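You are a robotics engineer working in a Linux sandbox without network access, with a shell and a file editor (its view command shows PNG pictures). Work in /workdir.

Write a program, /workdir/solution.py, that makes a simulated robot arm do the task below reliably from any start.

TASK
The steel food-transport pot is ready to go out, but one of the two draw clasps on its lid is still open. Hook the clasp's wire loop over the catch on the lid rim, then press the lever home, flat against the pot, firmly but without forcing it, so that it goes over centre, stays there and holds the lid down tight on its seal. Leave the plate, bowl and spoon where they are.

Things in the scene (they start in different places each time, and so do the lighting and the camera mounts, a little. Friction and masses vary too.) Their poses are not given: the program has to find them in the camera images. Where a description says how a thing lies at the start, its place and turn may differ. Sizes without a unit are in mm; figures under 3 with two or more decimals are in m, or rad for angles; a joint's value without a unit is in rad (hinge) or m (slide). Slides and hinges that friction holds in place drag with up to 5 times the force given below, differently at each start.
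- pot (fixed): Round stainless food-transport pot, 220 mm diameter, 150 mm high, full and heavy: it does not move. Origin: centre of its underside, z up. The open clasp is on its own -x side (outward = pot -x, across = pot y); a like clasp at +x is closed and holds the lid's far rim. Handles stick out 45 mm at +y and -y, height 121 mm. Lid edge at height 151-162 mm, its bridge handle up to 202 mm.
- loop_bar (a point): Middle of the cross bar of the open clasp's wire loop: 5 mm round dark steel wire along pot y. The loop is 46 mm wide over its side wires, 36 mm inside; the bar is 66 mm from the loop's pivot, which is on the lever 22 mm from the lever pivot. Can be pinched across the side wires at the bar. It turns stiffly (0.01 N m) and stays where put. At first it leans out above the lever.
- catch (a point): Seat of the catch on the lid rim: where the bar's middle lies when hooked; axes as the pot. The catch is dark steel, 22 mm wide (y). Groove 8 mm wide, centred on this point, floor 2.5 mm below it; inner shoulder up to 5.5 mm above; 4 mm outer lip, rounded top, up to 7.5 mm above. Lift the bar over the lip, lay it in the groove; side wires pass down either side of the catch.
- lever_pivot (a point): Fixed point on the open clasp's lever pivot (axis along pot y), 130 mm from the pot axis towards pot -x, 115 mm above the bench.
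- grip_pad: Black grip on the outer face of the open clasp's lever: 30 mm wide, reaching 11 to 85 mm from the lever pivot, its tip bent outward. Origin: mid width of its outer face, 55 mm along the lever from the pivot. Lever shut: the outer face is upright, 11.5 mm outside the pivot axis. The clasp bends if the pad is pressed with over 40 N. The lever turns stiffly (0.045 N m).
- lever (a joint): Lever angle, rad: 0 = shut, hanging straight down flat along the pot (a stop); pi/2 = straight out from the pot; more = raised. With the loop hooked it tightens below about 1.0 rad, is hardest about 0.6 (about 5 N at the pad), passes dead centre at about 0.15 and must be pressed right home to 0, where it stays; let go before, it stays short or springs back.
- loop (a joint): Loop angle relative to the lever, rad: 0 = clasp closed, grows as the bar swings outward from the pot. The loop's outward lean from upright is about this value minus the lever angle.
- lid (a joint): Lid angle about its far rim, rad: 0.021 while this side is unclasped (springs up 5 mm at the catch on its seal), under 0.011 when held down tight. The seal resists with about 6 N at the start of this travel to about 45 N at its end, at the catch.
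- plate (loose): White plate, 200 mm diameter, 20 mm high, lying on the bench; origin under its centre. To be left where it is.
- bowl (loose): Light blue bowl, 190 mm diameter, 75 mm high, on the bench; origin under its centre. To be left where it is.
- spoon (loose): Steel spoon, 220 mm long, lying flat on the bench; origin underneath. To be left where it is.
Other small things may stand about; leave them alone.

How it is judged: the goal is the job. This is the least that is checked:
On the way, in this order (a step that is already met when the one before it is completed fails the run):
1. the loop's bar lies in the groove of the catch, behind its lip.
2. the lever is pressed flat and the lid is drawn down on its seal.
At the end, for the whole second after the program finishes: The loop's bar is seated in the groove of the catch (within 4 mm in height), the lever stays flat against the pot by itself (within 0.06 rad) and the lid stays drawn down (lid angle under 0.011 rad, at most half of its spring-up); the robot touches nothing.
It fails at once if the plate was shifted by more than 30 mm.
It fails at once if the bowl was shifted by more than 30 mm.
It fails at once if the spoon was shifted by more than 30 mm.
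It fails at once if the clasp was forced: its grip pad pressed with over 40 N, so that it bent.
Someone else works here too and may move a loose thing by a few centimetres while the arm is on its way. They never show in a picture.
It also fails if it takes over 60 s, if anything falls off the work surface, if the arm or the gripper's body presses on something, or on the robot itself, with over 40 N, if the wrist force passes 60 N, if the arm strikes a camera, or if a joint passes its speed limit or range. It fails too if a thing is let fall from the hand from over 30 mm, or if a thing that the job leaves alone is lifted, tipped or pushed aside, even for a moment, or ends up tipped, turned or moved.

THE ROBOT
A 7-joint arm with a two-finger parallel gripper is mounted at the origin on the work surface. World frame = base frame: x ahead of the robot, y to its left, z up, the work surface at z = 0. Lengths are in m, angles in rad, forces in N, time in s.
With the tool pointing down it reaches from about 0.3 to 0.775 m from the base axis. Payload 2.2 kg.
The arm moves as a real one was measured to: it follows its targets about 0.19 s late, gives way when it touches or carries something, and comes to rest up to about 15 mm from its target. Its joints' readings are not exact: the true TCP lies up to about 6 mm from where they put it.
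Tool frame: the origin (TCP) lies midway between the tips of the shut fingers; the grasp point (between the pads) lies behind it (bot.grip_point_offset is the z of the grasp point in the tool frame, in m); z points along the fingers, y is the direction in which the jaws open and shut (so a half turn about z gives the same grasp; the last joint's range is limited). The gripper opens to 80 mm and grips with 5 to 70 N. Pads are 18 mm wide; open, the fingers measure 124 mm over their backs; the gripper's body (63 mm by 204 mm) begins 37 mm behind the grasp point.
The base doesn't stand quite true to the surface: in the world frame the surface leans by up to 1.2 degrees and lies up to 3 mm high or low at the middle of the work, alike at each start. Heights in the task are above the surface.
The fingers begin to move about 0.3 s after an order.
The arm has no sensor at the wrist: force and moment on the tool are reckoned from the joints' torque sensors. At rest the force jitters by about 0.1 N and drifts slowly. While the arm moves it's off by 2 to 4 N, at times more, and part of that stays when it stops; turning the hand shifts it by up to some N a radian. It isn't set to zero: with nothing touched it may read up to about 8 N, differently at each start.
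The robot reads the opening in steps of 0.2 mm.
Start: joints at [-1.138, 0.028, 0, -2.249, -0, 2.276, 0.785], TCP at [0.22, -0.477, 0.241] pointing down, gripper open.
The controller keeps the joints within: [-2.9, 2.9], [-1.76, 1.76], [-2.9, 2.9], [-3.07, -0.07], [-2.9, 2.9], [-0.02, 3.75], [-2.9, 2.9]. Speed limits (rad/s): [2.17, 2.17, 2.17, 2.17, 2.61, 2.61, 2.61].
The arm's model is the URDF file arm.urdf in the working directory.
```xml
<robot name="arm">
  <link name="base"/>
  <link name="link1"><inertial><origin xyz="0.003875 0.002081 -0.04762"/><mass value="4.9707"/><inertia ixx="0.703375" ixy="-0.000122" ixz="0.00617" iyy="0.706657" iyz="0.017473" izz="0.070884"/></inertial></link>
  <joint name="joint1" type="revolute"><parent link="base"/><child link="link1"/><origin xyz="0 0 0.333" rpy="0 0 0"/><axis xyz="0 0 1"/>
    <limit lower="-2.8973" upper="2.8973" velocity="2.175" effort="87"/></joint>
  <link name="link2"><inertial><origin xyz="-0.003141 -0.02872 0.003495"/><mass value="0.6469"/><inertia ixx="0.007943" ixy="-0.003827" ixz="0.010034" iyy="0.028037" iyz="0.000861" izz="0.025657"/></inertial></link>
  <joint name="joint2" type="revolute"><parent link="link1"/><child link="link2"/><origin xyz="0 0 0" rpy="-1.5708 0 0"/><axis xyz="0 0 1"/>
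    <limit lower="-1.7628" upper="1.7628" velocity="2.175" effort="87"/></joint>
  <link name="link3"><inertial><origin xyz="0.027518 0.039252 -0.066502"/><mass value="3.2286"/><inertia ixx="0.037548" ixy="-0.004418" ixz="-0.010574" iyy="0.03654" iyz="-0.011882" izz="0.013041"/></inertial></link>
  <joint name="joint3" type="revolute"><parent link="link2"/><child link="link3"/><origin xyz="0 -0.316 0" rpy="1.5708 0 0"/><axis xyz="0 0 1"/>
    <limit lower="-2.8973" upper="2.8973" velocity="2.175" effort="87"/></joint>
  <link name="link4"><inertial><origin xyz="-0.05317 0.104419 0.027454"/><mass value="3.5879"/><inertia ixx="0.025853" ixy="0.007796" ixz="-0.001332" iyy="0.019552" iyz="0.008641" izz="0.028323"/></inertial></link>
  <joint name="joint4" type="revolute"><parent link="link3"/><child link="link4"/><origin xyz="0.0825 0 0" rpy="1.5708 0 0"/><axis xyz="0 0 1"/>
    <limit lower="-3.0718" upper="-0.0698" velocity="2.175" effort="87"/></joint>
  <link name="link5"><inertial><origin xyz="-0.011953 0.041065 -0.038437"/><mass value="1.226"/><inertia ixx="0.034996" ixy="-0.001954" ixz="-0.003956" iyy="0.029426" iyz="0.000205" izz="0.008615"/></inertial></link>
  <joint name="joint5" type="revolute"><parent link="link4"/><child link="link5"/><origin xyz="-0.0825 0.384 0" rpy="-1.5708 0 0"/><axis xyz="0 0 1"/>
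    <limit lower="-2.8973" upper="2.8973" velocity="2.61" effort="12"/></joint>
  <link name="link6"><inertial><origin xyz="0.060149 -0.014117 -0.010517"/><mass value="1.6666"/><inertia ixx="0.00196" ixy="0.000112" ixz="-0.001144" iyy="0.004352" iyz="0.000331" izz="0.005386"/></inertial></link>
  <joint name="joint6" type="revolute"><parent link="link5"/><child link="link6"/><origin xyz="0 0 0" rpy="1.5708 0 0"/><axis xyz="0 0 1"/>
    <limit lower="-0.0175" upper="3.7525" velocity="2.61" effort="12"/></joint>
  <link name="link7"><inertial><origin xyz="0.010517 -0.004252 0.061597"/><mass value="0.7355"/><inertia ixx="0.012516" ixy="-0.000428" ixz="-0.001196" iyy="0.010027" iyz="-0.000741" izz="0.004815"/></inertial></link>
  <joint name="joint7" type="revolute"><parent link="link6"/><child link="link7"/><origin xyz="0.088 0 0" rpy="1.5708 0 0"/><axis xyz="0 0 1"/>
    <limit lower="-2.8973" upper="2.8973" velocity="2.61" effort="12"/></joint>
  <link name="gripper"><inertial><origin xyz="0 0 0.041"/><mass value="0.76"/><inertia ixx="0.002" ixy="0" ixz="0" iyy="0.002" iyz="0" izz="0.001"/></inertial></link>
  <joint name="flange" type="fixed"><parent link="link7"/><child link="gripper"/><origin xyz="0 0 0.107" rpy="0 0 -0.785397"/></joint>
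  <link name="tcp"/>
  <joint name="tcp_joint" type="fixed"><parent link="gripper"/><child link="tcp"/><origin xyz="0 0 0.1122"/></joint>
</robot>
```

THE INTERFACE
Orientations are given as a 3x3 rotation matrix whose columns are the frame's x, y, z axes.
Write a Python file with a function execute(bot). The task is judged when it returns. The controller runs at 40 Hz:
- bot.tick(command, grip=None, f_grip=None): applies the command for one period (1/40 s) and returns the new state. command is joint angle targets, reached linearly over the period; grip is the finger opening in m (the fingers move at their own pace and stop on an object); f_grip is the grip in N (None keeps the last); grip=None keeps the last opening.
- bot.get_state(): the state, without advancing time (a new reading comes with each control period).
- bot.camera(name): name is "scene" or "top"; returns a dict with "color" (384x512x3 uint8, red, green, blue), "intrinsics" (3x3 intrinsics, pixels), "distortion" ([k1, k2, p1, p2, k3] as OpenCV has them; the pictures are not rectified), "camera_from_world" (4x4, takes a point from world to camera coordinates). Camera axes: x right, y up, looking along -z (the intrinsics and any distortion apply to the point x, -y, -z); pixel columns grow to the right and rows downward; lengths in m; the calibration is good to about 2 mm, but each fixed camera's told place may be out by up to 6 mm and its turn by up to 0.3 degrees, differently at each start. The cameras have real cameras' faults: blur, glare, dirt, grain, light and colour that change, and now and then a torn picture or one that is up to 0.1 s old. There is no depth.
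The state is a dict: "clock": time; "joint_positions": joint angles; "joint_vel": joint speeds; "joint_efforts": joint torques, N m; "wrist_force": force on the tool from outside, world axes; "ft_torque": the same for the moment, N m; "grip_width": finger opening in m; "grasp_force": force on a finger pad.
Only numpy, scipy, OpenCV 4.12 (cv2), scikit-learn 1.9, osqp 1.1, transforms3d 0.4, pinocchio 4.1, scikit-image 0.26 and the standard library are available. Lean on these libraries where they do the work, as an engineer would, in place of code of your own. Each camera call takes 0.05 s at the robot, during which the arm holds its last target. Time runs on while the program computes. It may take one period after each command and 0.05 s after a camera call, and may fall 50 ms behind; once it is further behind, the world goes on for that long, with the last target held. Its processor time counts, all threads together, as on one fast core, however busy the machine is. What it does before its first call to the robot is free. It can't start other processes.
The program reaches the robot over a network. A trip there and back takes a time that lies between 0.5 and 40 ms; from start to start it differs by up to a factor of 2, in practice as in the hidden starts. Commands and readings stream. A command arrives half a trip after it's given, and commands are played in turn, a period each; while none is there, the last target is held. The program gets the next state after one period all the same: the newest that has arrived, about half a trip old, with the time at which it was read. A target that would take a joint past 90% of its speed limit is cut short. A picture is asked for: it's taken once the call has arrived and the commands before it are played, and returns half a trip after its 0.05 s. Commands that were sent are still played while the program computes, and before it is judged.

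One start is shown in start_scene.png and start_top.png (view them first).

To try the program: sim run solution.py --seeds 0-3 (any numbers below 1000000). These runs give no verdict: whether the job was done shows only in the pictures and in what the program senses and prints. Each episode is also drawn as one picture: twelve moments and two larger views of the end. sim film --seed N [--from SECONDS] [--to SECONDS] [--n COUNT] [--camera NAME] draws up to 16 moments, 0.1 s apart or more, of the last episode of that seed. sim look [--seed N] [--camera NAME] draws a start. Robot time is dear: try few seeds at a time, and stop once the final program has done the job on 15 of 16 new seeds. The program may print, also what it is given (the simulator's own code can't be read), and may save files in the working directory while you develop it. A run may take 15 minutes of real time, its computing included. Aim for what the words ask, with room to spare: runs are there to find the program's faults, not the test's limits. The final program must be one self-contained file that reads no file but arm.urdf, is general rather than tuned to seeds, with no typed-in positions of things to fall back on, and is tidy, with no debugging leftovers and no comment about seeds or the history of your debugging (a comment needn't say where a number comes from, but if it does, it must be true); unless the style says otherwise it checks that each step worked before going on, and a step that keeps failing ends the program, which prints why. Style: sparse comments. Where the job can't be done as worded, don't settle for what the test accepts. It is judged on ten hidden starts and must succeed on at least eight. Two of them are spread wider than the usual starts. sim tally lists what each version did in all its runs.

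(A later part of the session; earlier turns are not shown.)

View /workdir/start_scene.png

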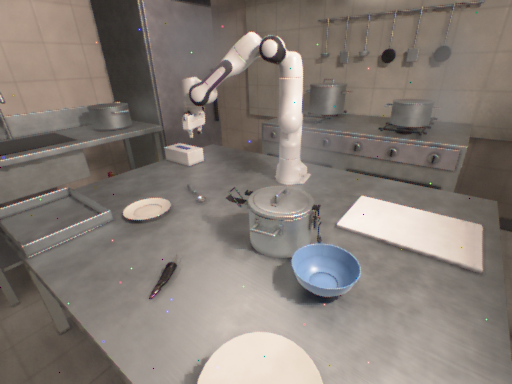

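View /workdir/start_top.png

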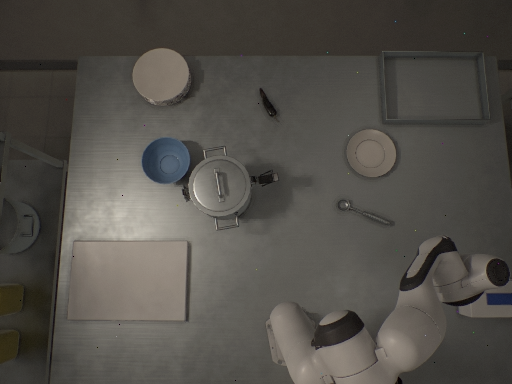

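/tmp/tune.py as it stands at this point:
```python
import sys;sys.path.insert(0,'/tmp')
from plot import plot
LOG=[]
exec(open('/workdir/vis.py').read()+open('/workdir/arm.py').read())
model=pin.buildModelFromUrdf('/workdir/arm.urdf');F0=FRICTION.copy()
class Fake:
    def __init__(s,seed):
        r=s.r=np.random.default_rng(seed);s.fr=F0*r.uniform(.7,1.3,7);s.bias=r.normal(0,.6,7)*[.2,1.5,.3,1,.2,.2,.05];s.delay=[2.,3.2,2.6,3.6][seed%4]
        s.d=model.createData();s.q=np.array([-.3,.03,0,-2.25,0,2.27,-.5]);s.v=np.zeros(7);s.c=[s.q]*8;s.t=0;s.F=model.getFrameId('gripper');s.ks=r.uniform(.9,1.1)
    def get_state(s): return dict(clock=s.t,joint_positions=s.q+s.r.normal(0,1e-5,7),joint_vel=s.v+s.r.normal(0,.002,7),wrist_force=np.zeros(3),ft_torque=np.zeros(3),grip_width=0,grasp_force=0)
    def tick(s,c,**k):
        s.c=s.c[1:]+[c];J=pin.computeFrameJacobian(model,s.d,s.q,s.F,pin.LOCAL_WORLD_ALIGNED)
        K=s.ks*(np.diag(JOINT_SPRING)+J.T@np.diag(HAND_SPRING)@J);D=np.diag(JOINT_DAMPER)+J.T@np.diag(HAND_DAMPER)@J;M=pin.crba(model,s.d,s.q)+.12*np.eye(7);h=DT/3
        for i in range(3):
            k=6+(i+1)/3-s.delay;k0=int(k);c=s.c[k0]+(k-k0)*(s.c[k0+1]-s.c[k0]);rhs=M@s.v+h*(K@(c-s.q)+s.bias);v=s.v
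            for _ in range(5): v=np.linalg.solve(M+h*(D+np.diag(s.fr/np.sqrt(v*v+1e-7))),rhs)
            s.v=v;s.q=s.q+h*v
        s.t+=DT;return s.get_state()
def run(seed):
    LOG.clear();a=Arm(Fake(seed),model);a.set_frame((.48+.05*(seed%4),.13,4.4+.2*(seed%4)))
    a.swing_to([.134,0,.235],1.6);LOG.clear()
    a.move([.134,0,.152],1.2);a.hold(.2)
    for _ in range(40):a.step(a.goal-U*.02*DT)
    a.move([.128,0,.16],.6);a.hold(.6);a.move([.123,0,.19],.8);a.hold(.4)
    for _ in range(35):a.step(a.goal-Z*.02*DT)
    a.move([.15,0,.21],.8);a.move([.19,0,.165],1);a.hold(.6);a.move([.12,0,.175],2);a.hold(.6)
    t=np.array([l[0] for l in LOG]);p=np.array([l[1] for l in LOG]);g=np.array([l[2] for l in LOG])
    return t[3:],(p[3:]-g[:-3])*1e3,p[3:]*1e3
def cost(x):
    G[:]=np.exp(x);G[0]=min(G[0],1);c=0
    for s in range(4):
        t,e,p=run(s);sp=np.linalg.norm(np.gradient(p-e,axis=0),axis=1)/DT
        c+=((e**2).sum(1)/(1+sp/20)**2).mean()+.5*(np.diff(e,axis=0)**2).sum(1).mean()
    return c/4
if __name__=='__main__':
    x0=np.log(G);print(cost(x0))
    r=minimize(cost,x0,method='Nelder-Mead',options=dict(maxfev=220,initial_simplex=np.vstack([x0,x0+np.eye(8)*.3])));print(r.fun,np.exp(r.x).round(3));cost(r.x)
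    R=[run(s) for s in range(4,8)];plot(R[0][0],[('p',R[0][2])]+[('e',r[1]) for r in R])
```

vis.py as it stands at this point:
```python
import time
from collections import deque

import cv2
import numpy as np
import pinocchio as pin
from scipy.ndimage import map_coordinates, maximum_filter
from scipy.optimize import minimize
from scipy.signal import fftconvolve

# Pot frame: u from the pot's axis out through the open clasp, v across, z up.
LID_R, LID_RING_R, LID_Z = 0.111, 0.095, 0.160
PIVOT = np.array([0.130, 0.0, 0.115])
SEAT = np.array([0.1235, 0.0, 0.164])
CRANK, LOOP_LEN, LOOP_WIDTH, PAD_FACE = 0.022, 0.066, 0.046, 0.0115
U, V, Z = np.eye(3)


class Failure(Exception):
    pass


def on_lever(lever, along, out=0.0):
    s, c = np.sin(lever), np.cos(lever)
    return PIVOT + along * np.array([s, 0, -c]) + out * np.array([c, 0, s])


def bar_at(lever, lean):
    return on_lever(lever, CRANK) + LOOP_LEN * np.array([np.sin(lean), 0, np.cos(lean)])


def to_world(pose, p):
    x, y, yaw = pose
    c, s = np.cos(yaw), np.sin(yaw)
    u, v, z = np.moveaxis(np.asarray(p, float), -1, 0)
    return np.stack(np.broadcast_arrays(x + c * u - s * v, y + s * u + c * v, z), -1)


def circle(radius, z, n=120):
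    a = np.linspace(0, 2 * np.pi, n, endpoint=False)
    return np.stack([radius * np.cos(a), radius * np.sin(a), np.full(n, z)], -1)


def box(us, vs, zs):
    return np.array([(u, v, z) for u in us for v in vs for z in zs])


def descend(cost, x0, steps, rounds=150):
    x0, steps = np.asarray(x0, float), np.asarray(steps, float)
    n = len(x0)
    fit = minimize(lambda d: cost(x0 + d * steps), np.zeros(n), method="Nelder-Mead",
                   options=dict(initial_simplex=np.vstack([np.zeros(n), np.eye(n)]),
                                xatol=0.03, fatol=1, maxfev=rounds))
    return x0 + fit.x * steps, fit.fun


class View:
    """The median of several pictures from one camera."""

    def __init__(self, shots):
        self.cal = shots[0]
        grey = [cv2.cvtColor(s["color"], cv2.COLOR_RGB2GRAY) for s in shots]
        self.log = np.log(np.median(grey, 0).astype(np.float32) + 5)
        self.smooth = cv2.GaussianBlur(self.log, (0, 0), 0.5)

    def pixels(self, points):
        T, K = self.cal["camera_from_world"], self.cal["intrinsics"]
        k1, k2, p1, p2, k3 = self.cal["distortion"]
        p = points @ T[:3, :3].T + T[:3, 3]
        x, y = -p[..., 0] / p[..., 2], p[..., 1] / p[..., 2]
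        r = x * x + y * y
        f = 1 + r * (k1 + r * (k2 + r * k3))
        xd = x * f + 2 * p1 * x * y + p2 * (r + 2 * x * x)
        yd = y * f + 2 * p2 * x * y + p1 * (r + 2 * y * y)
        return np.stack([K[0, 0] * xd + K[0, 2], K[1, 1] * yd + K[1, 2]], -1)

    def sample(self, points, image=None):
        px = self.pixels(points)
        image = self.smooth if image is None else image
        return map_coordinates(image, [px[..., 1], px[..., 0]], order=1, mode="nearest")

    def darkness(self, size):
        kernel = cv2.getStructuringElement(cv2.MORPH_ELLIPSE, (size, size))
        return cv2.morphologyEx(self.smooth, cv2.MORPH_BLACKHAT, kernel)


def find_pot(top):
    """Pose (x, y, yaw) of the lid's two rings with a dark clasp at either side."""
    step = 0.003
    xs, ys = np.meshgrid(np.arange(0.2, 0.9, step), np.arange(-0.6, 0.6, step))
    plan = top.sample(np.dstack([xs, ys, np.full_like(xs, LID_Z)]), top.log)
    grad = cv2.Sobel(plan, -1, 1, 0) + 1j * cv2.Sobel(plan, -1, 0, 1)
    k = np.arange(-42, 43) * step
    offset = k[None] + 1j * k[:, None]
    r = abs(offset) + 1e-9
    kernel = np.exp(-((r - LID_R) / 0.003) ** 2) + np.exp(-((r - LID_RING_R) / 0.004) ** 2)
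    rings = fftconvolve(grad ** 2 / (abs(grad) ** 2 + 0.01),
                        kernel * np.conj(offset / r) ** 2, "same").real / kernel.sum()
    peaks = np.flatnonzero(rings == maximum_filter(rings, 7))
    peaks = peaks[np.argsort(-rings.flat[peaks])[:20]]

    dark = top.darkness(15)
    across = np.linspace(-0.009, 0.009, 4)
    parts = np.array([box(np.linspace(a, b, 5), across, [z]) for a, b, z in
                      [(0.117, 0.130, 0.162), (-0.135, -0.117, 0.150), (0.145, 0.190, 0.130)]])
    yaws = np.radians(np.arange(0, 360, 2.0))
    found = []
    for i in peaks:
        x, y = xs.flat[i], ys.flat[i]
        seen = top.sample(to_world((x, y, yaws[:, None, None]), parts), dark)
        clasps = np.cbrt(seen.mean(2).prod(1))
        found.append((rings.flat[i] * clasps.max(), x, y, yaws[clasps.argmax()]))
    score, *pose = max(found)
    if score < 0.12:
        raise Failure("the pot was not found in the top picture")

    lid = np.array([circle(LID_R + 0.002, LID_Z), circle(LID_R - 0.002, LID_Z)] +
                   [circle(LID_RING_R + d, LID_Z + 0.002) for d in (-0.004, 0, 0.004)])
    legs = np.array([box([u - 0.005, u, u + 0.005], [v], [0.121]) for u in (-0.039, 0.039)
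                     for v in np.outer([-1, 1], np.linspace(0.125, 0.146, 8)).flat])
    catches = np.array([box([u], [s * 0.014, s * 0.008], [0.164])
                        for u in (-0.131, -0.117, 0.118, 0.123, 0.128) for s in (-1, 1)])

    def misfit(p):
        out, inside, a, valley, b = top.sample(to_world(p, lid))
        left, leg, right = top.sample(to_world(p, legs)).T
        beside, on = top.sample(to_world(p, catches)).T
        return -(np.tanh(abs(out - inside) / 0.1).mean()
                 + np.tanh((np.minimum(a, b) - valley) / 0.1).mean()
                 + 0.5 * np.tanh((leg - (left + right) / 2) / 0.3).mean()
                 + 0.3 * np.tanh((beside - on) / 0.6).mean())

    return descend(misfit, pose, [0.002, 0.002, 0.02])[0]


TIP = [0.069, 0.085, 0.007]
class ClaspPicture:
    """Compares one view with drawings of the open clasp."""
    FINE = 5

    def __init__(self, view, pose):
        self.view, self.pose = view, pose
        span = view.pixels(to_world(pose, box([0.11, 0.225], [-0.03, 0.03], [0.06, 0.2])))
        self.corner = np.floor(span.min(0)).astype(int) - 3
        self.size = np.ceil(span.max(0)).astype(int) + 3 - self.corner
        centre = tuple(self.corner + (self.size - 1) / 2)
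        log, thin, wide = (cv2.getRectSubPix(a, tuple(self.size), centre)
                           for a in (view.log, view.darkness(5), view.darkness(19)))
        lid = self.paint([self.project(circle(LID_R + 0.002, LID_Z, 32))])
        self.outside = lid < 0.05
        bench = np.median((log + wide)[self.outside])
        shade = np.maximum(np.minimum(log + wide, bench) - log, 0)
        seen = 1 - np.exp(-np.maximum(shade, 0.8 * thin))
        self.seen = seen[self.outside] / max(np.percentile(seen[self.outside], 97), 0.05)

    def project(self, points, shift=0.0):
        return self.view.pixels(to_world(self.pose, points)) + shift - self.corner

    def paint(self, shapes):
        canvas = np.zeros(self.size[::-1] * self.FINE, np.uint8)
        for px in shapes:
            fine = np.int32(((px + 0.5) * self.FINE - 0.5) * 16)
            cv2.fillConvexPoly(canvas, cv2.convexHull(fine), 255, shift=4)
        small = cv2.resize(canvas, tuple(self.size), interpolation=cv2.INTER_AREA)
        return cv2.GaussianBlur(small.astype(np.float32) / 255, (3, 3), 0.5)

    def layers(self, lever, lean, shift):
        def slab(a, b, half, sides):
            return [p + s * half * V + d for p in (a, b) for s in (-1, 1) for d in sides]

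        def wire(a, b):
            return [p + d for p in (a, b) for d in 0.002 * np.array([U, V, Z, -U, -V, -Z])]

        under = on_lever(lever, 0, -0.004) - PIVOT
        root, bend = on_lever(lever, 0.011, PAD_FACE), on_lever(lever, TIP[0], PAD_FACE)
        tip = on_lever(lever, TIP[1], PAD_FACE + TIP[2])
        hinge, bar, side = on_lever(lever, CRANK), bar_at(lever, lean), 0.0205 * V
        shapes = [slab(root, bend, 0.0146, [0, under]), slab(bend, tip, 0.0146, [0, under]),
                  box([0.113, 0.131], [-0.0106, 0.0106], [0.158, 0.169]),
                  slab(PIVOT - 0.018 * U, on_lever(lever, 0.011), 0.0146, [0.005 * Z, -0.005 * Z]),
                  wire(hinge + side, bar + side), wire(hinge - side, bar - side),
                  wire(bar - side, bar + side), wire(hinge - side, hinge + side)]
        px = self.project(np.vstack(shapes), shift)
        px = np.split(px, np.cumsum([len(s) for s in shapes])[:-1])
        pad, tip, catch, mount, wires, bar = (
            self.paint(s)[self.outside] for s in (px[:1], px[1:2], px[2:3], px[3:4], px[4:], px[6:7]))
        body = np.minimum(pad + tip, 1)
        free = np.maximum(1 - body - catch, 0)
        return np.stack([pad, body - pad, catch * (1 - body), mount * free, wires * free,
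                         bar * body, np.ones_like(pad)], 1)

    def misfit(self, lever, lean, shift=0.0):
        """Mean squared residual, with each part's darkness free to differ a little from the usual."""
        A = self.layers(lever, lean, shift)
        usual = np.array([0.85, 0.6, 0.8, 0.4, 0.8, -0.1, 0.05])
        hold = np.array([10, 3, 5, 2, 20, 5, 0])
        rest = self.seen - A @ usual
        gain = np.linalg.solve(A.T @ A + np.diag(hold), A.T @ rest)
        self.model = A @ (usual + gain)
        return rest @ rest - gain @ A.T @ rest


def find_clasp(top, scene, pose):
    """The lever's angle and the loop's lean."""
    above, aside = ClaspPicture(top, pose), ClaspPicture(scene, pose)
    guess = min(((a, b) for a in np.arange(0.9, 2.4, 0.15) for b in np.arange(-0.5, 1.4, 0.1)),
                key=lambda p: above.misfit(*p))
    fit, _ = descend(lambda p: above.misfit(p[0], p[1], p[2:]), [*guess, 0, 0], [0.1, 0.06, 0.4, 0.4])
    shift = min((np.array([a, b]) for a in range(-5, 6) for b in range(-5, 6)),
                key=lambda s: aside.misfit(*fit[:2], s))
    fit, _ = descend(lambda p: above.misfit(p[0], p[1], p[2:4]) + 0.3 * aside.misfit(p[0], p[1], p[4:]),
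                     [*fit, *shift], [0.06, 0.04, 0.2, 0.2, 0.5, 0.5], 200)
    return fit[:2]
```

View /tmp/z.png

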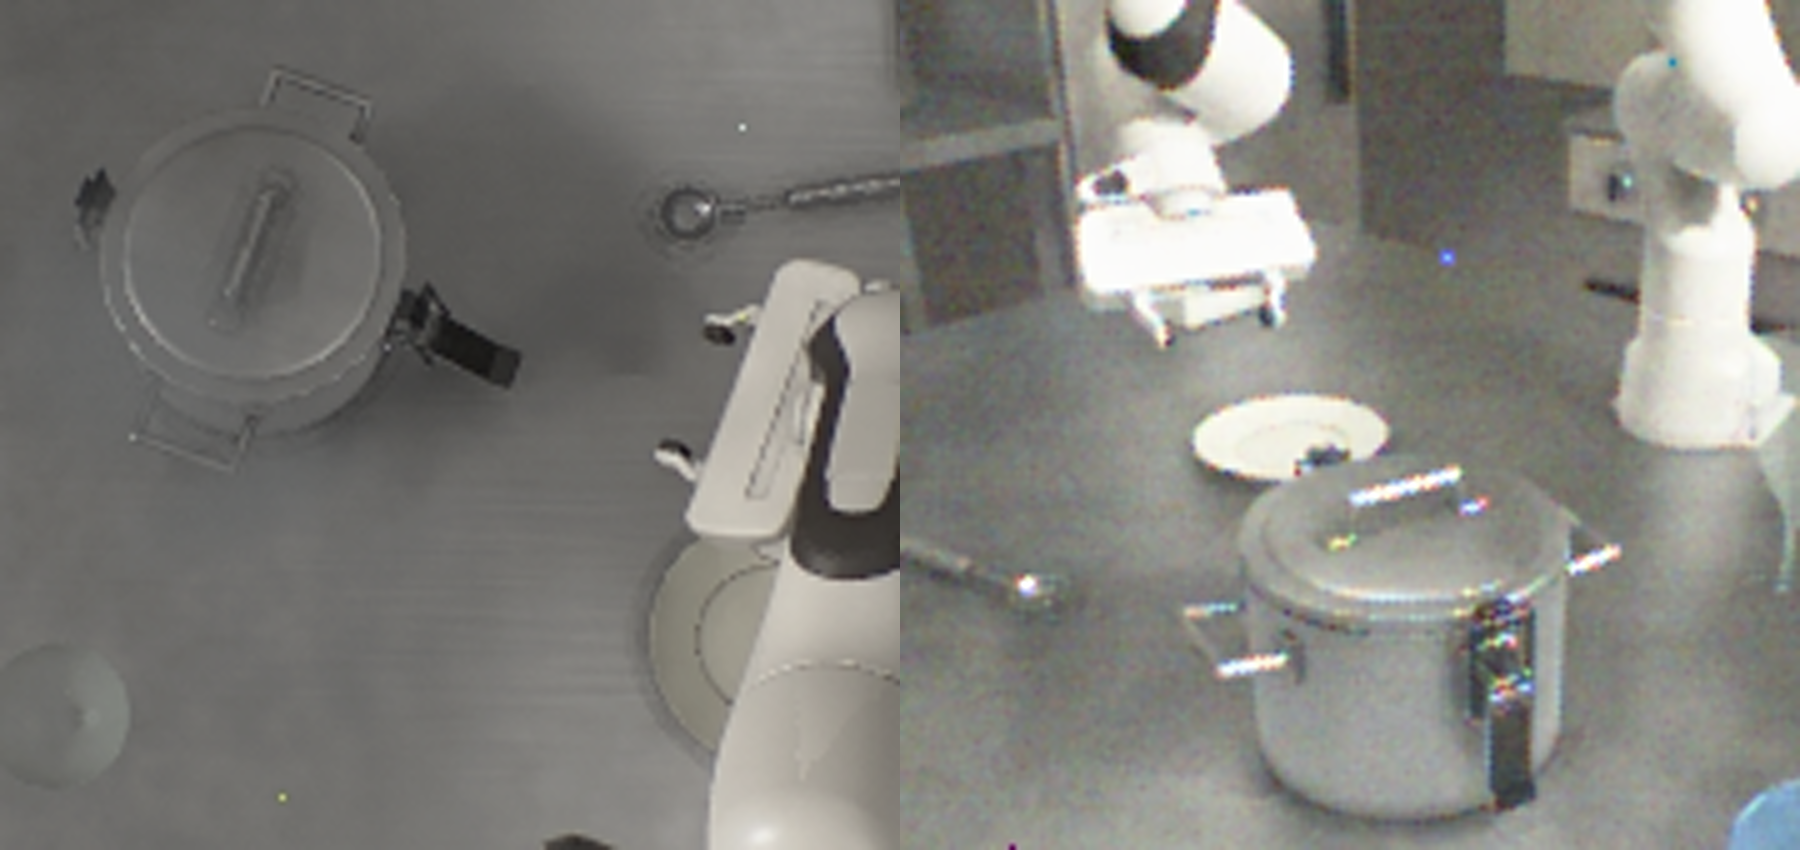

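```bash
cd /workdir; cat > /tmp/reach.py <<'E'
LOG=[]
exec(open('/workdir/vis.py').read()+open('/workdir/arm.py').read())
model=pin.buildModelFromUrdf('/workdir/arm.urdf')
class B:
    def get_state(s): return dict(joint_positions=READY)
a=Arm(B(),model);np.set_printoptions(precision=2,suppress=True,linewidth=200)
for x in (.42,.55,.65,.69):
 for y in (.02,.28):
  for yaw in (4.1,4.71,5.15,5.3):
    a.set_frame((x,y,yaw));c=to_world((x,y,yaw),PIVOT);b=np.arctan2(c[1],c[0])
    sw=np.clip((b-np.pi/2-.15-yaw+np.pi)%(2*np.pi)-np.pi,-.45,0)
    o=np.array([np.cos(sw),np.sin(sw),0])
    pts=[([.085,0,.25],0,0),([.195,0,.17],0,0),([.17,0,.21]+.11*o,.8,sw),([.2,0,.12],.8,sw),([.147,0,.05],.8,sw)]
    q=READY;r=[];Q=[];E=0
    for k,(p,t,s) in enumerate(pts):
        p0,t0,s0=pts[max(k-1,0)]
        for f in np.linspace(0,1,20):
            pp=np.array(p0)+f*(np.array(p)-p0);R=a.axes@pin.exp3((s0+f*(s-s0))*Z)@pin.exp3((np.pi+t0+f*(t-t0))*V);q=a.ik(pp,R,q,4)
        E=max(E,np.linalg.norm(a.fk(q).translation-a.origin-a.axes@pp));Q.append(q)
    Q=np.array(Q);print(x,y,yaw,round(sw,2),'err %.0f'%(E*1e3),'q4',Q[:,3],'margin',np.minimum(Q-model.lowerPositionLimit,model.upperPositionLimit-Q).min(0))
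E
python /tmp/reach.py
```

```text
0.42 0.02 4.1 0.0 err 0 q4 [-2.71 -2.9  -2.75 -2.81 -2.77] margin [1.56 1.22 0.89 0.17 1.91 0.98 1.05]
0.42 0.02 4.71 -0.4 err 0 q4 [-2.56 -2.54 -2.3  -2.36 -2.41] margin [2.49 1.36 2.44 0.51 1.68 1.24 0.95]
0.42 0.02 5.15 -0.45 err 0 q4 [-2.46 -2.3  -1.8  -1.97 -2.1 ] margin [2.4  1.21 2.69 0.62 2.03 1.3  1.02]
0.42 0.02 5.3 -0.45 err 0 q4 [-2.42 -2.22 -1.61 -1.83 -1.98] margin [2.41 1.15 2.75 0.65 2.14 1.33 1.02]
0.42 0.28 4.1 0.0 err 260 q4 [-2.56 -2.92 -3.02 -3.02 -2.8 ] margin [1.2  0.05 0.57 0.05 0.52 1.23 1.89]
0.42 0.28 4.71 0.0 err 0 q4 [-2.45 -2.62 -2.49 -2.53 -2.47] margin [2.69 1.4  2.59 0.45 1.52 1.23 0.97]
0.42 0.28 5.15 -0.26 err 0 q4 [-2.33 -2.34 -2.12 -2.19 -2.23] margin [2.66 1.26 2.69 0.73 1.86 1.29 1.12]
0.42 0.28 5.3 -0.4 err 0 q4 [-2.28 -2.24 -2.05 -2.11 -2.16] margin [2.64 1.22 2.68 0.79 1.9  1.32 1.17]
0.55 0.02 4.1 0.0 err 0 q4 [-2.31 -2.52 -2.48 -2.48 -2.4 ] margin [2.6  1.35 2.42 0.55 1.41 1.24 1.02]
0.55 0.02 4.71 -0.35 err 0 q4 [-2.14 -2.11 -1.92 -1.97 -2.02] margin [2.29 1.16 2.77 0.93 1.85 1.36 1.2 ]
0.55 0.02 5.15 -0.45 err 0 q4 [-2.   -1.8  -1.27 -1.46 -1.63] margin [2.29 0.95 2.8  1.07 2.17 1.48 1.28]
0.55 0.02 5.3 -0.45 err 0 q4 [-1.96 -1.7  -0.82 -1.22 -1.46] margin [2.32 0.74 2.78 0.75 2.27 1.36 1.28]
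0.55 0.28 4.1 0.0 err 0 q4 [-2.17 -2.54 -2.88 -2.64 -2.46] margin [2.35 1.37 2.51 0.2  0.76 1.13 1.  ]
0.55 0.28 4.71 0.0 err 0 q4 [-2.03 -2.19 -2.08 -2.12 -2.08] margin [2.54 1.17 2.63 0.88 1.85 1.34 1.25]
0.55 0.28 5.15 -0.33 err 0 q4 [-1.88 -1.85 -1.69 -1.74 -1.8 ] margin [2.5  1.   2.57 1.19 2.11 1.46 1.41]
0.55 0.28 5.3 -0.45 err 0 q4 [-1.82 -1.72 -1.56 -1.61 -1.71] margin [2.52 0.94 2.56 1.25 2.16 1.51 1.46]
0.65 0.02 4.1 0.0 err 0 q4 [-1.95 -2.19 -2.24 -2.21 -2.12] margin [2.36 1.2  2.78 0.83 1.55 1.34 1.22]
0.65 0.02 4.71 -0.32 err 0 q4 [-1.73 -1.7  -1.54 -1.6  -1.66] margin [2.23 0.94 2.72 1.34 2.04 1.51 1.42]
0.65 0.02 5.15 -0.45 err 24 q4 [-1.56 -1.26 -0.39 -0.67 -1.1 ] margin [2.14 0.42 2.18 0.32 2.67 1.35 1.45]
0.65 0.02 5.3 -0.45 err 71 q4 [-1.5  -1.08 -0.39 -0.39 -0.47] margin [2.35 0.24 2.2  0.32 2.75 1.3  1.34]
0.65 0.28 4.1 0.0 err 0 q4 [-1.81 -2.21 -2.56 -2.35 -2.15] margin [2.67 1.22 2.72 0.51 1.01 1.08 1.12]
0.65 0.28 4.71 0.0 err 0 q4 [-1.61 -1.79 -1.69 -1.75 -1.72] margin [2.42 0.93 2.51 1.29 2.14 1.42 1.51]
0.65 0.28 5.15 -0.36 err 0 q4 [-1.41 -1.33 -1.19 -1.24 -1.34] margin [2.51 0.73 2.52 1.12 2.32 1.58 1.64]
0.65 0.28 5.3 -0.45 err 0 q4 [-1.33 -1.12 -0.83 -0.94 -1.15] margin [2.57 0.62 2.51 0.76 2.4  1.66 1.68]
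0.69 0.02 4.1 0.0 err 0 q4 [-1.78 -2.04 -2.13 -2.09 -1.99] margin [2.3  1.13 2.74 0.94 1.64 1.32 1.31]
0.69 0.02 4.71 -0.31 err 0 q4 [-1.54 -1.5  -1.35 -1.4  -1.47] margin [2.22 0.84 2.68 1.28 2.12 1.6  1.52]
0.69 0.02 5.15 -0.45 err 58 q4 [-1.33 -0.9  -0.42 -0.42 -0.46] margin [2.29 0.23 2.16 0.35 2.77 1.39 1.47]
0.69 0.02 5.3 -0.45 err 104 q4 [-1.25 -0.37 -0.37 -0.37 -0.37] margin [2.39 0.21 2.21 0.3  2.76 1.33 1.35]
0.69 0.28 4.1 0.0 err 0 q4 [-1.63 -2.06 -2.44 -2.23 -2.02] margin [2.65 1.13 2.58 0.63 1.16 1.   1.21]
0.69 0.28 4.71 0.0 err 0 q4 [-1.4  -1.59 -1.5  -1.57 -1.53] margin [2.42 0.82 2.5  1.33 2.24 1.47 1.6 ]
0.69 0.28 5.15 -0.37 err 0 q4 [-1.14 -1.   -0.83 -0.9  -1.07] margin [2.55 0.58 2.49 0.76 2.41 1.68 1.74]
0.69 0.28 5.3 -0.45 err 29 q4 [-1.02 -0.47 -0.58 -0.58 -0.67] margin [2.57 0.29 2.12 0.4  2.71 1.59 1.69]
```

```bash
cd /workdir; python - <<'E'
v=open('vis.py').read()
v=v[:v.index('def find_clasp')]
v=v.replace('import time\n','"""Hooks the pot\'s open draw clasp over its catch and presses the lever home."""\n')
v=v.replace('TIP = [0.069, 0.085, 0.007]\n','').replace('TIP[0]','0.069').replace('TIP[1]','0.085').replace('TIP[2]','0.007')
v=v.replace('''        self.model = A @ (usual + gain)\n''','''        self.model = A @ (usual + gain) #DBG\n''')
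v=v.replace('Mean squared residual','Squared residual').replace('0.0, 0.164])','0.0, 0.165])')
v=v.replace('''U, V, Z = np.eye(3)
''','''U, V, Z = np.eye(3)
LID_TOP, POT_R, CATCH_WIDTH = 0.166, 0.110, 0.022

DT, OPEN = 1 / 40, 0.08
FINGERTIPS = np.array([0.009, 0.007])  # half sizes of the shut tips along tool x and y
READY = np.array([0.0, 0.0, 0.0, -2.2, 0.0, 2.2, -0.7])
# Springs, dampers and joint friction that reproduce how the arm follows its targets.
JOINT_SPRING, HAND_SPRING = [40, 30, 50, 25, 35, 25, 10], [400, 400, 400, 15, 15, 15]
JOINT_DAMPER, HAND_DAMPER = [4, 6, 5, 5, 3, 2, 1], [37, 37, 37, 2, 2, 2]
FRICTION = np.array([0.85, 1.1, 0.85, 0.8, 0.6, 0.7, 0.45])
MAX_TRIM = np.array([5, 6, 5, 5, 2, 2, 1])
LOG=[] #DBG
''')
v=v.replace('''def bar_at(lever, lean):
    return on_lever(lever, CRANK) + LOOP_LEN * np.array([np.sin(lean), 0, np.cos(lean)])
''','''def leaning(lean):
    return np.array([np.sin(lean), 0, np.cos(lean)])


def bar_at(lever, lean):
    return on_lever(lever, CRANK) + LOOP_LEN * leaning(lean)
''')
v=v.replace('''    def __init__(self, shots):
''','''    def __init__(self, bot, name):
        shots = [bot.camera(name) for _ in range(5)]
        SHOTS.append((name,shots)) #DBG
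''').replace('LOG=[] #DBG','LOG=[];SHOTS=[] #DBG')
v+='''def find_clasp(pose, top, scene=None):
    """The lever's angle and the loop's lean."""
    above = ClaspPicture(top, pose)
    guess = min(product(np.arange(0, 2.4, 0.15), np.arange(-0.55, 1.4, 0.1)), key=lambda p: above.misfit(*p))

    def from_above(p):
        return above.misfit(p[0], p[1], p[2:4]) + p[2:4] @ p[2:4]

    fit, _ = descend(from_above, [*guess, 0, 0], [0.1, 0.06, 0.4, 0.4])
    if scene:
        aside = ClaspPicture(scene, pose)
        shift = min(product(range(-5, 6), repeat=2), key=lambda s: aside.misfit(*fit[:2], s))
        fit, _ = descend(lambda p: from_above(p) + 0.3 * aside.misfit(p[0], p[1], p[4:]),
                         [*fit, *shift], [0.06, 0.04, 0.2, 0.2, 0.5, 0.5], 200)
    return fit[:2]


def ease(seconds):
    t = np.linspace(0, 1, round(seconds / DT) + 1)[1:]
    return t ** 3 * (10 - 15 * t + 6 * t * t)


class Arm:
    """Servoes the TCP in the pot frame. The hand's `turn` is (tilt inward from straight down, swing about z)."""

    def __init__(self, bot, model, pose):
        self.bot, self.model, self.data = bot, model, model.createData()
        self.tool, self.flange = model.getFrameId("tcp"), model.getFrameId("gripper")
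        self.origin, self.axes = to_world(pose, np.zeros(3)), pin.exp3(pose[2] * Z)
        self.state = bot.get_state()
        self.command = self.ref = np.array(self.state["joint_positions"])
        self.speed, self.trim, self.free_trim = np.zeros((3, 7))
        self.bias, self.turn, self.jaws = np.zeros(3), np.zeros(2), (OPEN, 20)
        self.refs, self.tcps, self.forces = deque(maxlen=5), deque(maxlen=3), deque(maxlen=14)

    def shift_frame(self, by):
        self.origin = self.origin + self.axes @ by
        self.goal, self.tcp = self.goal - by, self.tcp - by

    def fk(self, q):
        pin.framesForwardKinematics(self.model, self.data, q)
        return self.data.oMf[self.tool].copy()

    def jacobian(self, q, frame):
        return pin.computeFrameJacobian(self.model, self.data, q, frame, pin.LOCAL_WORLD_ALIGNED)

    def ik(self, q, rounds):
        point, rotation = self.origin + self.axes @ self.goal, self.axes @ attitude(self.turn)
        low, high = self.model.lowerPositionLimit + 0.1, self.model.upperPositionLimit - 0.1
        for _ in range(rounds):
            now, J = self.fk(q), self.jacobian(q, self.tool)
            error = np.r_[point - now.translation, pin.log3(rotation @ now.rotation.T)]
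            dq = J.T @ np.linalg.solve(J @ J.T + 3e-4 * np.eye(6), error)
            q = np.clip(q + dq * 0.02 / max(abs(dq).max(), 0.02), low, high)
        return q

    def servo(self, ref, yielding=np.zeros(3)):
        """One period of joint tracking: model feed-forward plus PID, with no feedback along `yielding`."""
        speed = (ref - self.ref) / DT
        accel = (speed - self.speed) / DT
        self.ref, self.speed = ref, speed
        self.refs.append((ref, speed))
        q = np.asarray(self.state["joint_positions"])
        J, tool = self.jacobian(q, self.flange), self.jacobian(q, self.tool)
        spring = np.diag(JOINT_SPRING) + J.T @ np.diag(HAND_SPRING) @ J
        damper = np.diag(JOINT_DAMPER) + J.T @ np.diag(HAND_DAMPER) @ J
        mass = pin.crba(self.model, self.data, q) + 0.1 * np.eye(7)
        free = self.axes @ yielding
        keep = np.eye(7) - np.outer(np.linalg.pinv(tool)[:, :3] @ free, free @ tool[:3])
        error = keep @ (self.refs[0][0] - q)
        lag = keep @ (self.refs[0][1] - self.state["joint_vel"])
        self.trim = np.clip(self.trim + 1.8 * DT * spring @ error, -MAX_TRIM, MAX_TRIM)
        torque = (mass @ (accel + 5 * lag) + damper @ speed + 0.6 * spring @ error + self.trim
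                  + 0.75 * FRICTION * np.tanh((speed + 1.5 * error) / 0.003))
        change = ref + np.linalg.solve(spring, torque) - self.command
        self.command = self.command + change * 1.6 * DT / max(abs(change).max(), 1.6 * DT)
        self.state = self.bot.tick(self.command, grip=self.jaws[0], f_grip=self.jaws[1])
        self.tcp = self.axes.T @ (self.fk(np.asarray(self.state["joint_positions"])).translation - self.origin)
        self.tcps.append(self.tcp)
        self.forces.append(self.axes.T @ self.state["wrist_force"])
        self.force = self.forces[-1] - self.bias
        LOG.append((self.state['clock'],self.tcp.copy(),self.goal.copy(),self.forces[-1].copy(),self.state['grip_width'],self.state['grasp_force'],self.trim.copy(),self.command.copy(),self.state['joint_positions'],self.state['ft_torque'])) #DBG

    def swing_to(self, point, seconds):
        self.goal = np.array(point)
        start, end = self.ref, self.ik(READY, 150)
        for s in ease(seconds):
            self.servo(start + s * (end - start))

    def step(self, goal, **how):
        self.goal = np.array(goal)
        self.servo(self.ik(self.ref, 2), **how)

    def hold(self, seconds):
        for _ in range(round(seconds / DT)):
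            self.step(self.goal)

    def move(self, point, seconds, turn=None):
        start, turned = self.goal, self.turn
        for s in ease(seconds):
            if turn is not None:
                self.turn = turned + s * (np.asarray(turn) - turned)
            self.step(start + s * (np.asarray(point) - start))
            if np.linalg.norm(self.force) > 32:
                raise Failure("the hand ran into something")

    def tare(self):
        self.bias, self.free_trim = np.mean(list(self.forces)[-5:], 0), self.trim

    def relax(self, point=None):
        """Takes the load off whatever the hand is pressing on."""
        start, end, trim = self.goal, self.tcp if point is None else point, self.trim
        for s in ease(0.5):
            self.trim = trim + s * (self.free_trim - trim)
            self.step(start + s * (end - start))

    def touch(self, direction, reach, what, speed=0.02):
        """Advances until something stops the fingers; returns where."""
        for i in range(round(reach / speed / DT)):
            self.step(self.goal + direction * speed * DT * min(1, (i + 1) / 4))
            rise = (np.mean(list(self.forces)[:8], 0) - self.forces[-1]) @ direction
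            if i > 8 and rise > 3.5 and (self.tcps[-1] - self.tcps[0]) @ direction < 0.8 * speed * DT:
                return self.tcp
        raise Failure(f"{what} was not felt where the pictures put it")

    def pinch(self, force):
        """Shuts the fingers, letting the hand centre itself on what they meet; returns their opening."""
        self.jaws = (0.0, force)
        widths = []
        while len(widths) < 22 or (np.ptp(widths[-6:]) > 0.0003 and len(widths) < 100):
            self.step([self.goal[0], self.tcp[1], self.goal[2]], yielding=V)
            widths.append(self.state["grip_width"])
        return widths[-1]

    def release(self):
        self.jaws = (OPEN, 20)
        for _ in range(60):
            if self.state["grip_width"] > 0.065:
                return
            self.step(self.goal)


def attitude(turn):
    return pin.exp3(turn[1] * Z) @ pin.exp3((np.pi + turn[0]) * V)


def feel_pot(arm):
    """Corrects the pot frame by touching the lid's top, its edge and the sides of the catch."""
    arm.move([0.078, 0, LID_TOP + 0.02], 0.9)
    arm.tare()
    arm.shift_frame((arm.touch(-Z, 0.04, "the lid's top")[2] - LID_TOP) * Z)
    arm.move([0.082, 0, LID_TOP + 0.014], 0.45)
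    arm.move([0.134, 0, LID_TOP + 0.012], 0.6)
    arm.move([0.132, 0, LID_TOP - 0.01], 0.5)
    edge = arm.touch(-U, 0.045, "the lid's edge")
    arm.move([edge[0] + 0.014, 0, LID_TOP - 0.007], 0.45)
    width = arm.pinch(15)
    across = arm.tcp[1]
    arm.release()
    if abs(width - CATCH_WIDTH) > 0.004:
        raise Failure("the catch was not between the fingers")
    nearer_finger = OPEN / 2 - abs(edge[1] - across)
    expected = np.sqrt(POT_R ** 2 - nearer_finger ** 2) + FINGERTIPS[0]
    arm.shift_frame(np.array([edge[0] - expected, across, 0]))
    D('shift',arm.axes.T@(arm.origin-ORG[0]),width) #DBG


def lay_in_groove(arm, seated):
    """Lowers the held bar, which is in the groove if it sinks to the seat and the lip stops it swinging out."""
    while arm.tcp[2] > seated[2] - 0.003 and arm.goal[2] > seated[2] - 0.014 and arm.force[2] < 22:
        arm.step(arm.goal - 0.018 * DT * Z)
    start = arm.tcp
    D('down',start-seated,arm.force/1e3) #DBG
    if start[2] > seated[2] + 0.006:
        return False
    outward = leaning(SEATED_LEAN + np.pi / 2)
    arm.move(np.array([start[0], start[1], start[2] - 0.003]) + 0.011 * outward, 0.7)
    arm.hold(0.2)
    D('pull',arm.tcp-seated,arm.force/1e3) #DBG
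    return arm.tcp[0] - start[0] < 0.006 and arm.tcp[2] < seated[2] + 0.005


def hook(arm, lever, lean):
    """Pinches the loop at its bar, swings it over the lip and lays it in the groove."""
    def holding(lever_now, lean_now):
        # The loop turns in the pads about a point a little below the bar.
        return bar_at(lever_now, lean_now) - 0.003 * (leaning(lean_now) - leaning(lean)) - 0.007 * Z

    arm.jaws = (OPEN, 20)
    if arm.turn.any():
        arm.move(holding(lever, lean) + 0.045 * Z, 1.5, turn=(0, 0))
    arm.move(holding(lever, lean), 0.9)
    arm.hold(0.15)
    arm.tare()
    if abs(arm.pinch(20) - LOOP_WIDTH) > 0.004:
        raise Failure("the loop was not between the fingers")
    D('pinch',arm.tcp,arm.state['grip_width']) #DBG
    raised, clear = max(lever, 1.8), -0.08
    for s in ease(1.2 + 0.8 * (raised - lever)):
        arm.step(holding(lever + s * (raised - lever), lean + s * (clear - lean)))
    for _ in range(60):
        if arm.tcp[2] > holding(1.7, clear)[2]:
            break
        arm.step(arm.goal + 0.005 * DT * Z)
    else:
        raise Failure("the bar could not be lifted above the lip")
    over = holding(raised, SEATED_LEAN)
    seated = over + SEAT - bar_at(raised, SEATED_LEAN)
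    for offset in (0, 0.003, -0.003, 0.006, -0.006):
        arm.move([seated[0] + offset, 0, over[2]], 0.8)
        arm.hold(0.15)
        arm.jaws = (0.0, 35)
        D('over',arm.tcp-seated,arm.force/1e3) #DBG
        if lay_in_groove(arm, seated + offset * U):
            arm.relax(arm.tcp - 0.001 * U)
            arm.release()
            return
        arm.relax()
        arm.move([arm.tcp[0], 0, over[2] + 0.002], 0.7)
    raise Failure("the bar would not drop into the groove")


def pressing_turn(arm):
    """Tilted so that the hand's body clears the clasp, and swung so that the wrist stays in easy reach."""
    x, y, _ = arm.origin + arm.axes @ PIVOT
    sideways = arm.axes.T @ np.array([y, -x, 0])
    return np.array([0.8, np.clip(np.arctan2(sideways[1], sideways[0]) - 0.15, -0.6, 0.4)])


def stand_back(arm):
    """Takes the hand out of the top camera's view of the clasp."""
    turn = pressing_turn(arm)
    if not arm.turn.any():
        arm.move([arm.goal[0] + 0.005, 0, 0.21], 0.6)
    arm.move(np.array([0.17, 0, 0.19]) + 0.11 * pin.exp3(turn[1] * Z) @ U, 1.4, turn)


def press(arm, lever):
    """Walks the shut fingertips round with the lever, then presses it against its stop."""
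    tips = attitude(arm.turn)[:, :2]

    def on_pad(angle, gap=0.0):
        normal = on_lever(angle, 0, 1) - PIVOT
        return on_lever(angle, 0.059, PAD_FACE + gap + abs(normal @ tips) @ FINGERTIPS)

    arm.jaws = (0.0, 40)
    arm.move(on_pad(lever, 0.03), 1.2)
    arm.move(on_pad(lever, 0.01), 0.5)
    arm.hold(0.2)
    arm.tare()
    for s in ease(2 + 1.5 * lever):
        arm.step(on_pad(lever * (1 - s), 0.01 * max(1 - 5 * s, 0)))
        if np.linalg.norm(arm.force) > 26:
            raise Failure("the lever jammed")
    firm = deque(maxlen=16)
    for _ in range(120):
        arm.step(arm.goal - np.clip(0.003 * (HOME_FORCE - arm.force[0]), -0.02, 0.012) * DT * U)
        if arm.force[0] > HOME_FORCE - 3:
            firm.append(arm.tcp[0])
        if np.linalg.norm(arm.force) > 30 or (len(firm) == firm.maxlen and np.ptp(firm) < 0.0005):
            break
    short = arm.tcp[0] - on_pad(0)[0]
    D('home',arm.tcp-on_pad(0),arm.force/1e3,arm.turn/1e3) #DBG
    arm.relax()
    arm.move(on_pad(0, 0.045), 0.7)
    if len(firm) < firm.maxlen or short > 0.007:
        raise Failure("the lever was not felt to reach its stop")


def let_go(arm):
    arm.relax()
    if arm.turn.any():
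        arm.move(arm.goal + 0.02 * (U + Z), 0.5)
    else:
        arm.release()
        arm.move([arm.goal[0], 0, 0.22], 0.7)


def close_clasp(bot, model):
    top = View(bot, "top")
    pose = find_pot(top)
    lever, lean = find_clasp(pose, top, View(bot, "scene"))
    print('pose',pose.round(3),'clasp',round(lever,2),round(lean,2)) #DBG
    arm = Arm(bot, model, pose)
    ORG[:]=[arm.origin.copy(),arm,pose] #DBG
    arm.swing_to([0.078, 0, 0.25], 2.2)

    for last_try in (False, True):
        try:
            feel_pot(arm)
            break
        except Failure:
            let_go(arm)
            if last_try:
                raise

    hooked = False
    for _ in range(6):
        if arm.state["clock"] > (49 if hooked else 38):
            raise Failure("there is no time left for another try")
        pressed = False
        try:
            if hooked:
                press(arm, lever)
                pressed = True
            else:
                hook(arm, lever, lean)
        except Failure as why:
            print(f"Setback: {why}.")
            let_go(arm)
        stand_back(arm)
        lever, lean = find_clasp(pose, View(bot, "top"))
        hooked = abs(bar_at(lever, lean)[0] - SEAT[0]) < 0.007 and lever < 1.45
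        print(round(arm.state['clock'],1),'look',round(lever,2),round(lean,2),(bar_at(lever,lean)*1e3).round(1)) #DBG
        if pressed and hooked and lever < 0.12:
            return
    raise Failure("the clasp still does not look shut after repeated tries")


def execute(bot):
    model = pin.buildModelFromUrdf("arm.urdf")
    try:
        close_clasp(bot, model)
        print("The clasp is hooked and its lever is home.")
    except Failure as why:
        print(f"Stopped: {why}.")
    import pickle; pickle.dump(LOG,open('data/log_%d_%d.pkl'%tuple(ORG[2][:2]*1e3),'wb')); pickle.dump((ORG[2],SHOTS),open('data/shots_%d_%d.pkl'%tuple(ORG[2][:2]*1e3),'wb')); print('log_%d_%d'%tuple(ORG[2][:2]*1e3)) #DBG
ORG=[] #DBG
def D(n,*a): print(round(ORG[1].state['clock'],1),n,*[np.round(np.array(x)*1e3,1).tolist() for x in a]) #DBG
'''
v=v.replace('from collections import deque\n','from collections import deque\nfrom itertools import product\n')
v=v.replace('0.110, 0.022\n','0.110, 0.022\nSEATED_LEAN, HOME_FORCE = -0.41, 18\n')
open('dev.py','w').write(v)
E
sim run dev.py --seeds 0-2
```

```text
seed 0: ran (34.81 s, 0.66 s of it while the program computed)
  peaks (forces smoothed over 0.04 s; joint_speed as a share of its limit): {'wrist_N': 24.53, 'joint_speed': 0.61}
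  printed:
    pose [0.601 0.139 4.371] clasp 1.86 0.43
    9.8 shift [3.2, 2.5, 2.9] 22.2
    11.7 pinch [179.1, 0.2, 174.2] 45.1
    13.8 over [0.3, 0.1, 17.5] [4.1, -0.2, 0.1]
    15.1 down [-3.9, -0.2, 9.1] [0.3, -6.4, 22.6]
    17.2 over [3.7, 0.3, 13.3] [2.9, 2.4, -10.9]
    19.0 down [-4.1, -0.4, 1.7] [0.7, -5.1, 20.1]
    19.9 pull [-0.9, -0.3, 2.0] [-7.7, -0.9, 11.4]
    22.9 look 1.03 -0.32 [127.8   0.  166.3]
    30.4 home [-4.9, 0.4, -1.6] [19.1, -4.8, 6.1] [0.8, 0.2]
    33.0 look 0.07 -0.05 [127.9   0.  159. ]
    The clasp is hooked and its lever is home.
    log_601_139
seed 1: ran (41.23 s, 0.53 s of it while the program computed)
  peaks (forces smoothed over 0.04 s; joint_speed as a share of its limit): {'wrist_N': 30.67, 'joint_speed': 0.61}
  printed:
    pose [0.561 0.148 5.14 ] clasp 1.79 0.45
    9.4 shift [15.5, 2.3, 2.9] 22.2
    11.3 pinch [179.6, 1.1, 172.7] 44.3
    13.4 over [-1.9, 0.2, 17.7] [0.7, -1.6, 6.5]
    14.7 down [-1.7, -0.1, 5.5] [-4.3, -4.8, 22.1]
    15.6 pull [-1.1, -0.1, 5.7] [-12.5, -1.9, 13.3]
    17.8 over [-1.4, 0.3, 8.5] [-4.7, 1.9, -14.7]
    19.4 down [-4.1, 0.2, 5.5] [-13.6, -9.1, 22.1]
    20.3 pull [-3.7, 0.3, 5.8] [-18.2, -8.4, 12.5]
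    22.5 over [-1.7, 0.3, 7.5] [3.1, 1.0, -13.8]
    24.1 down [1.1, 0.3, 5.6] [-1.2, -10.1, 21.9]
    25.0 pull [1.8, 0.2, 5.8] [-9.5, -6.7, 11.0]
    27.2 over [-1.2, 0.2, 7.9] [-5.6, 2.6, -16.2]
    28.8 down [-6.9, 0.3, 5.6] [-16.4, -9.9, 21.2]
    29.7 pull [-6.6, 0.4, 5.8] [-18.8, -8.7, 11.9]
    31.9 over [-2.2, 0.4, 8.8] [4.5, 0.3, -13.9]
    33.5 down [0.9, 0.2, 5.5] [0.0, -9.8, 21.9]
    34.4 pull [4.5, 0.2, 6.6] [-6.1, -6.7, 11.4]
    Setback: the bar would not drop into the groove.
    39.4 look 1.02 -0.28 [130.8   0.  167. ]
    Stopped: there is no time left for another try.
    log_561_148
seed 2: ran (51.67 s, 0.68 s of it while the program computed)
  peaks (forces smoothed over 0.04 s; joint_speed as a share of its limit): {'wrist_N': 26.49, 'joint_speed': 0.57}
  printed:
    pose [0.597 0.074 4.437] clasp 1.8 0.49
    9.6 shift [8.7, 0.1, 3.0] 22.2
    11.5 pinch [182.9, -0.1, 171.1] 45.1
    13.6 over [1.8, -0.1, 15.1] [4.9, 1.3, -1.2]
    14.9 down [-1.9, -0.4, 8.4] [1.6, -5.1, 22.2]
    17.0 over [3.7, -0.0, 11.7] [1.9, 1.6, -7.3]
    18.7 down [-2.2, -0.4, 1.2] [-1.0, -6.2, 21.5]
    19.6 pull [1.1, -0.3, 1.7] [-9.5, -3.8, 13.3]
    22.6 look 1.05 -0.26 [132.2   0.  167.9]
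    26.5 pinch [132.1, -0.3, 161.0] 44.9
    29.2 over [6.9, -0.3, 17.9] [4.8, 2.3, -5.1]
    30.6 down [-2.2, -0.5, 9.4] [0.7, -7.4, 22.5]
    32.8 over [3.4, -0.2, 13.1] [2.6, 0.7, -5.5]
    34.1 down [-2.7, -0.5, 9.3] [0.5, -6.8, 22.5]
    36.3 over [1.2, -0.2, 11.6] [5.9, 2.3, -10.3]
    37.8 down [0.1, -0.4, 8.7] [6.1, -7.1, 22.7]
    39.9 over [5.4, -0.2, 14.2] [1.1, 0.1, -4.0]
    41.3 down [-2.8, -0.5, 9.3] [-0.9, -6.9, 22.1]
    43.4 over [-1.5, -0.2, 12.0] [7.9, 1.3, -9.6]
    44.9 down [0.4, -0.4, 8.7] [8.0, -8.6, 22.4]
    Setback: the bar would not drop into the groove.
    49.9 look 1.85 -0.51 [119.1   0.  178.8]
    Stopped: there is no time left for another try.
    log_597_74
seed 0 drawn, picture: /workdir/pics/film_22_0.png
seed 1 drawn, picture: /workdir/pics/film_22_1.png
seed 2 drawn, picture: /workdir/pics/film_22_2.png
3 run
```

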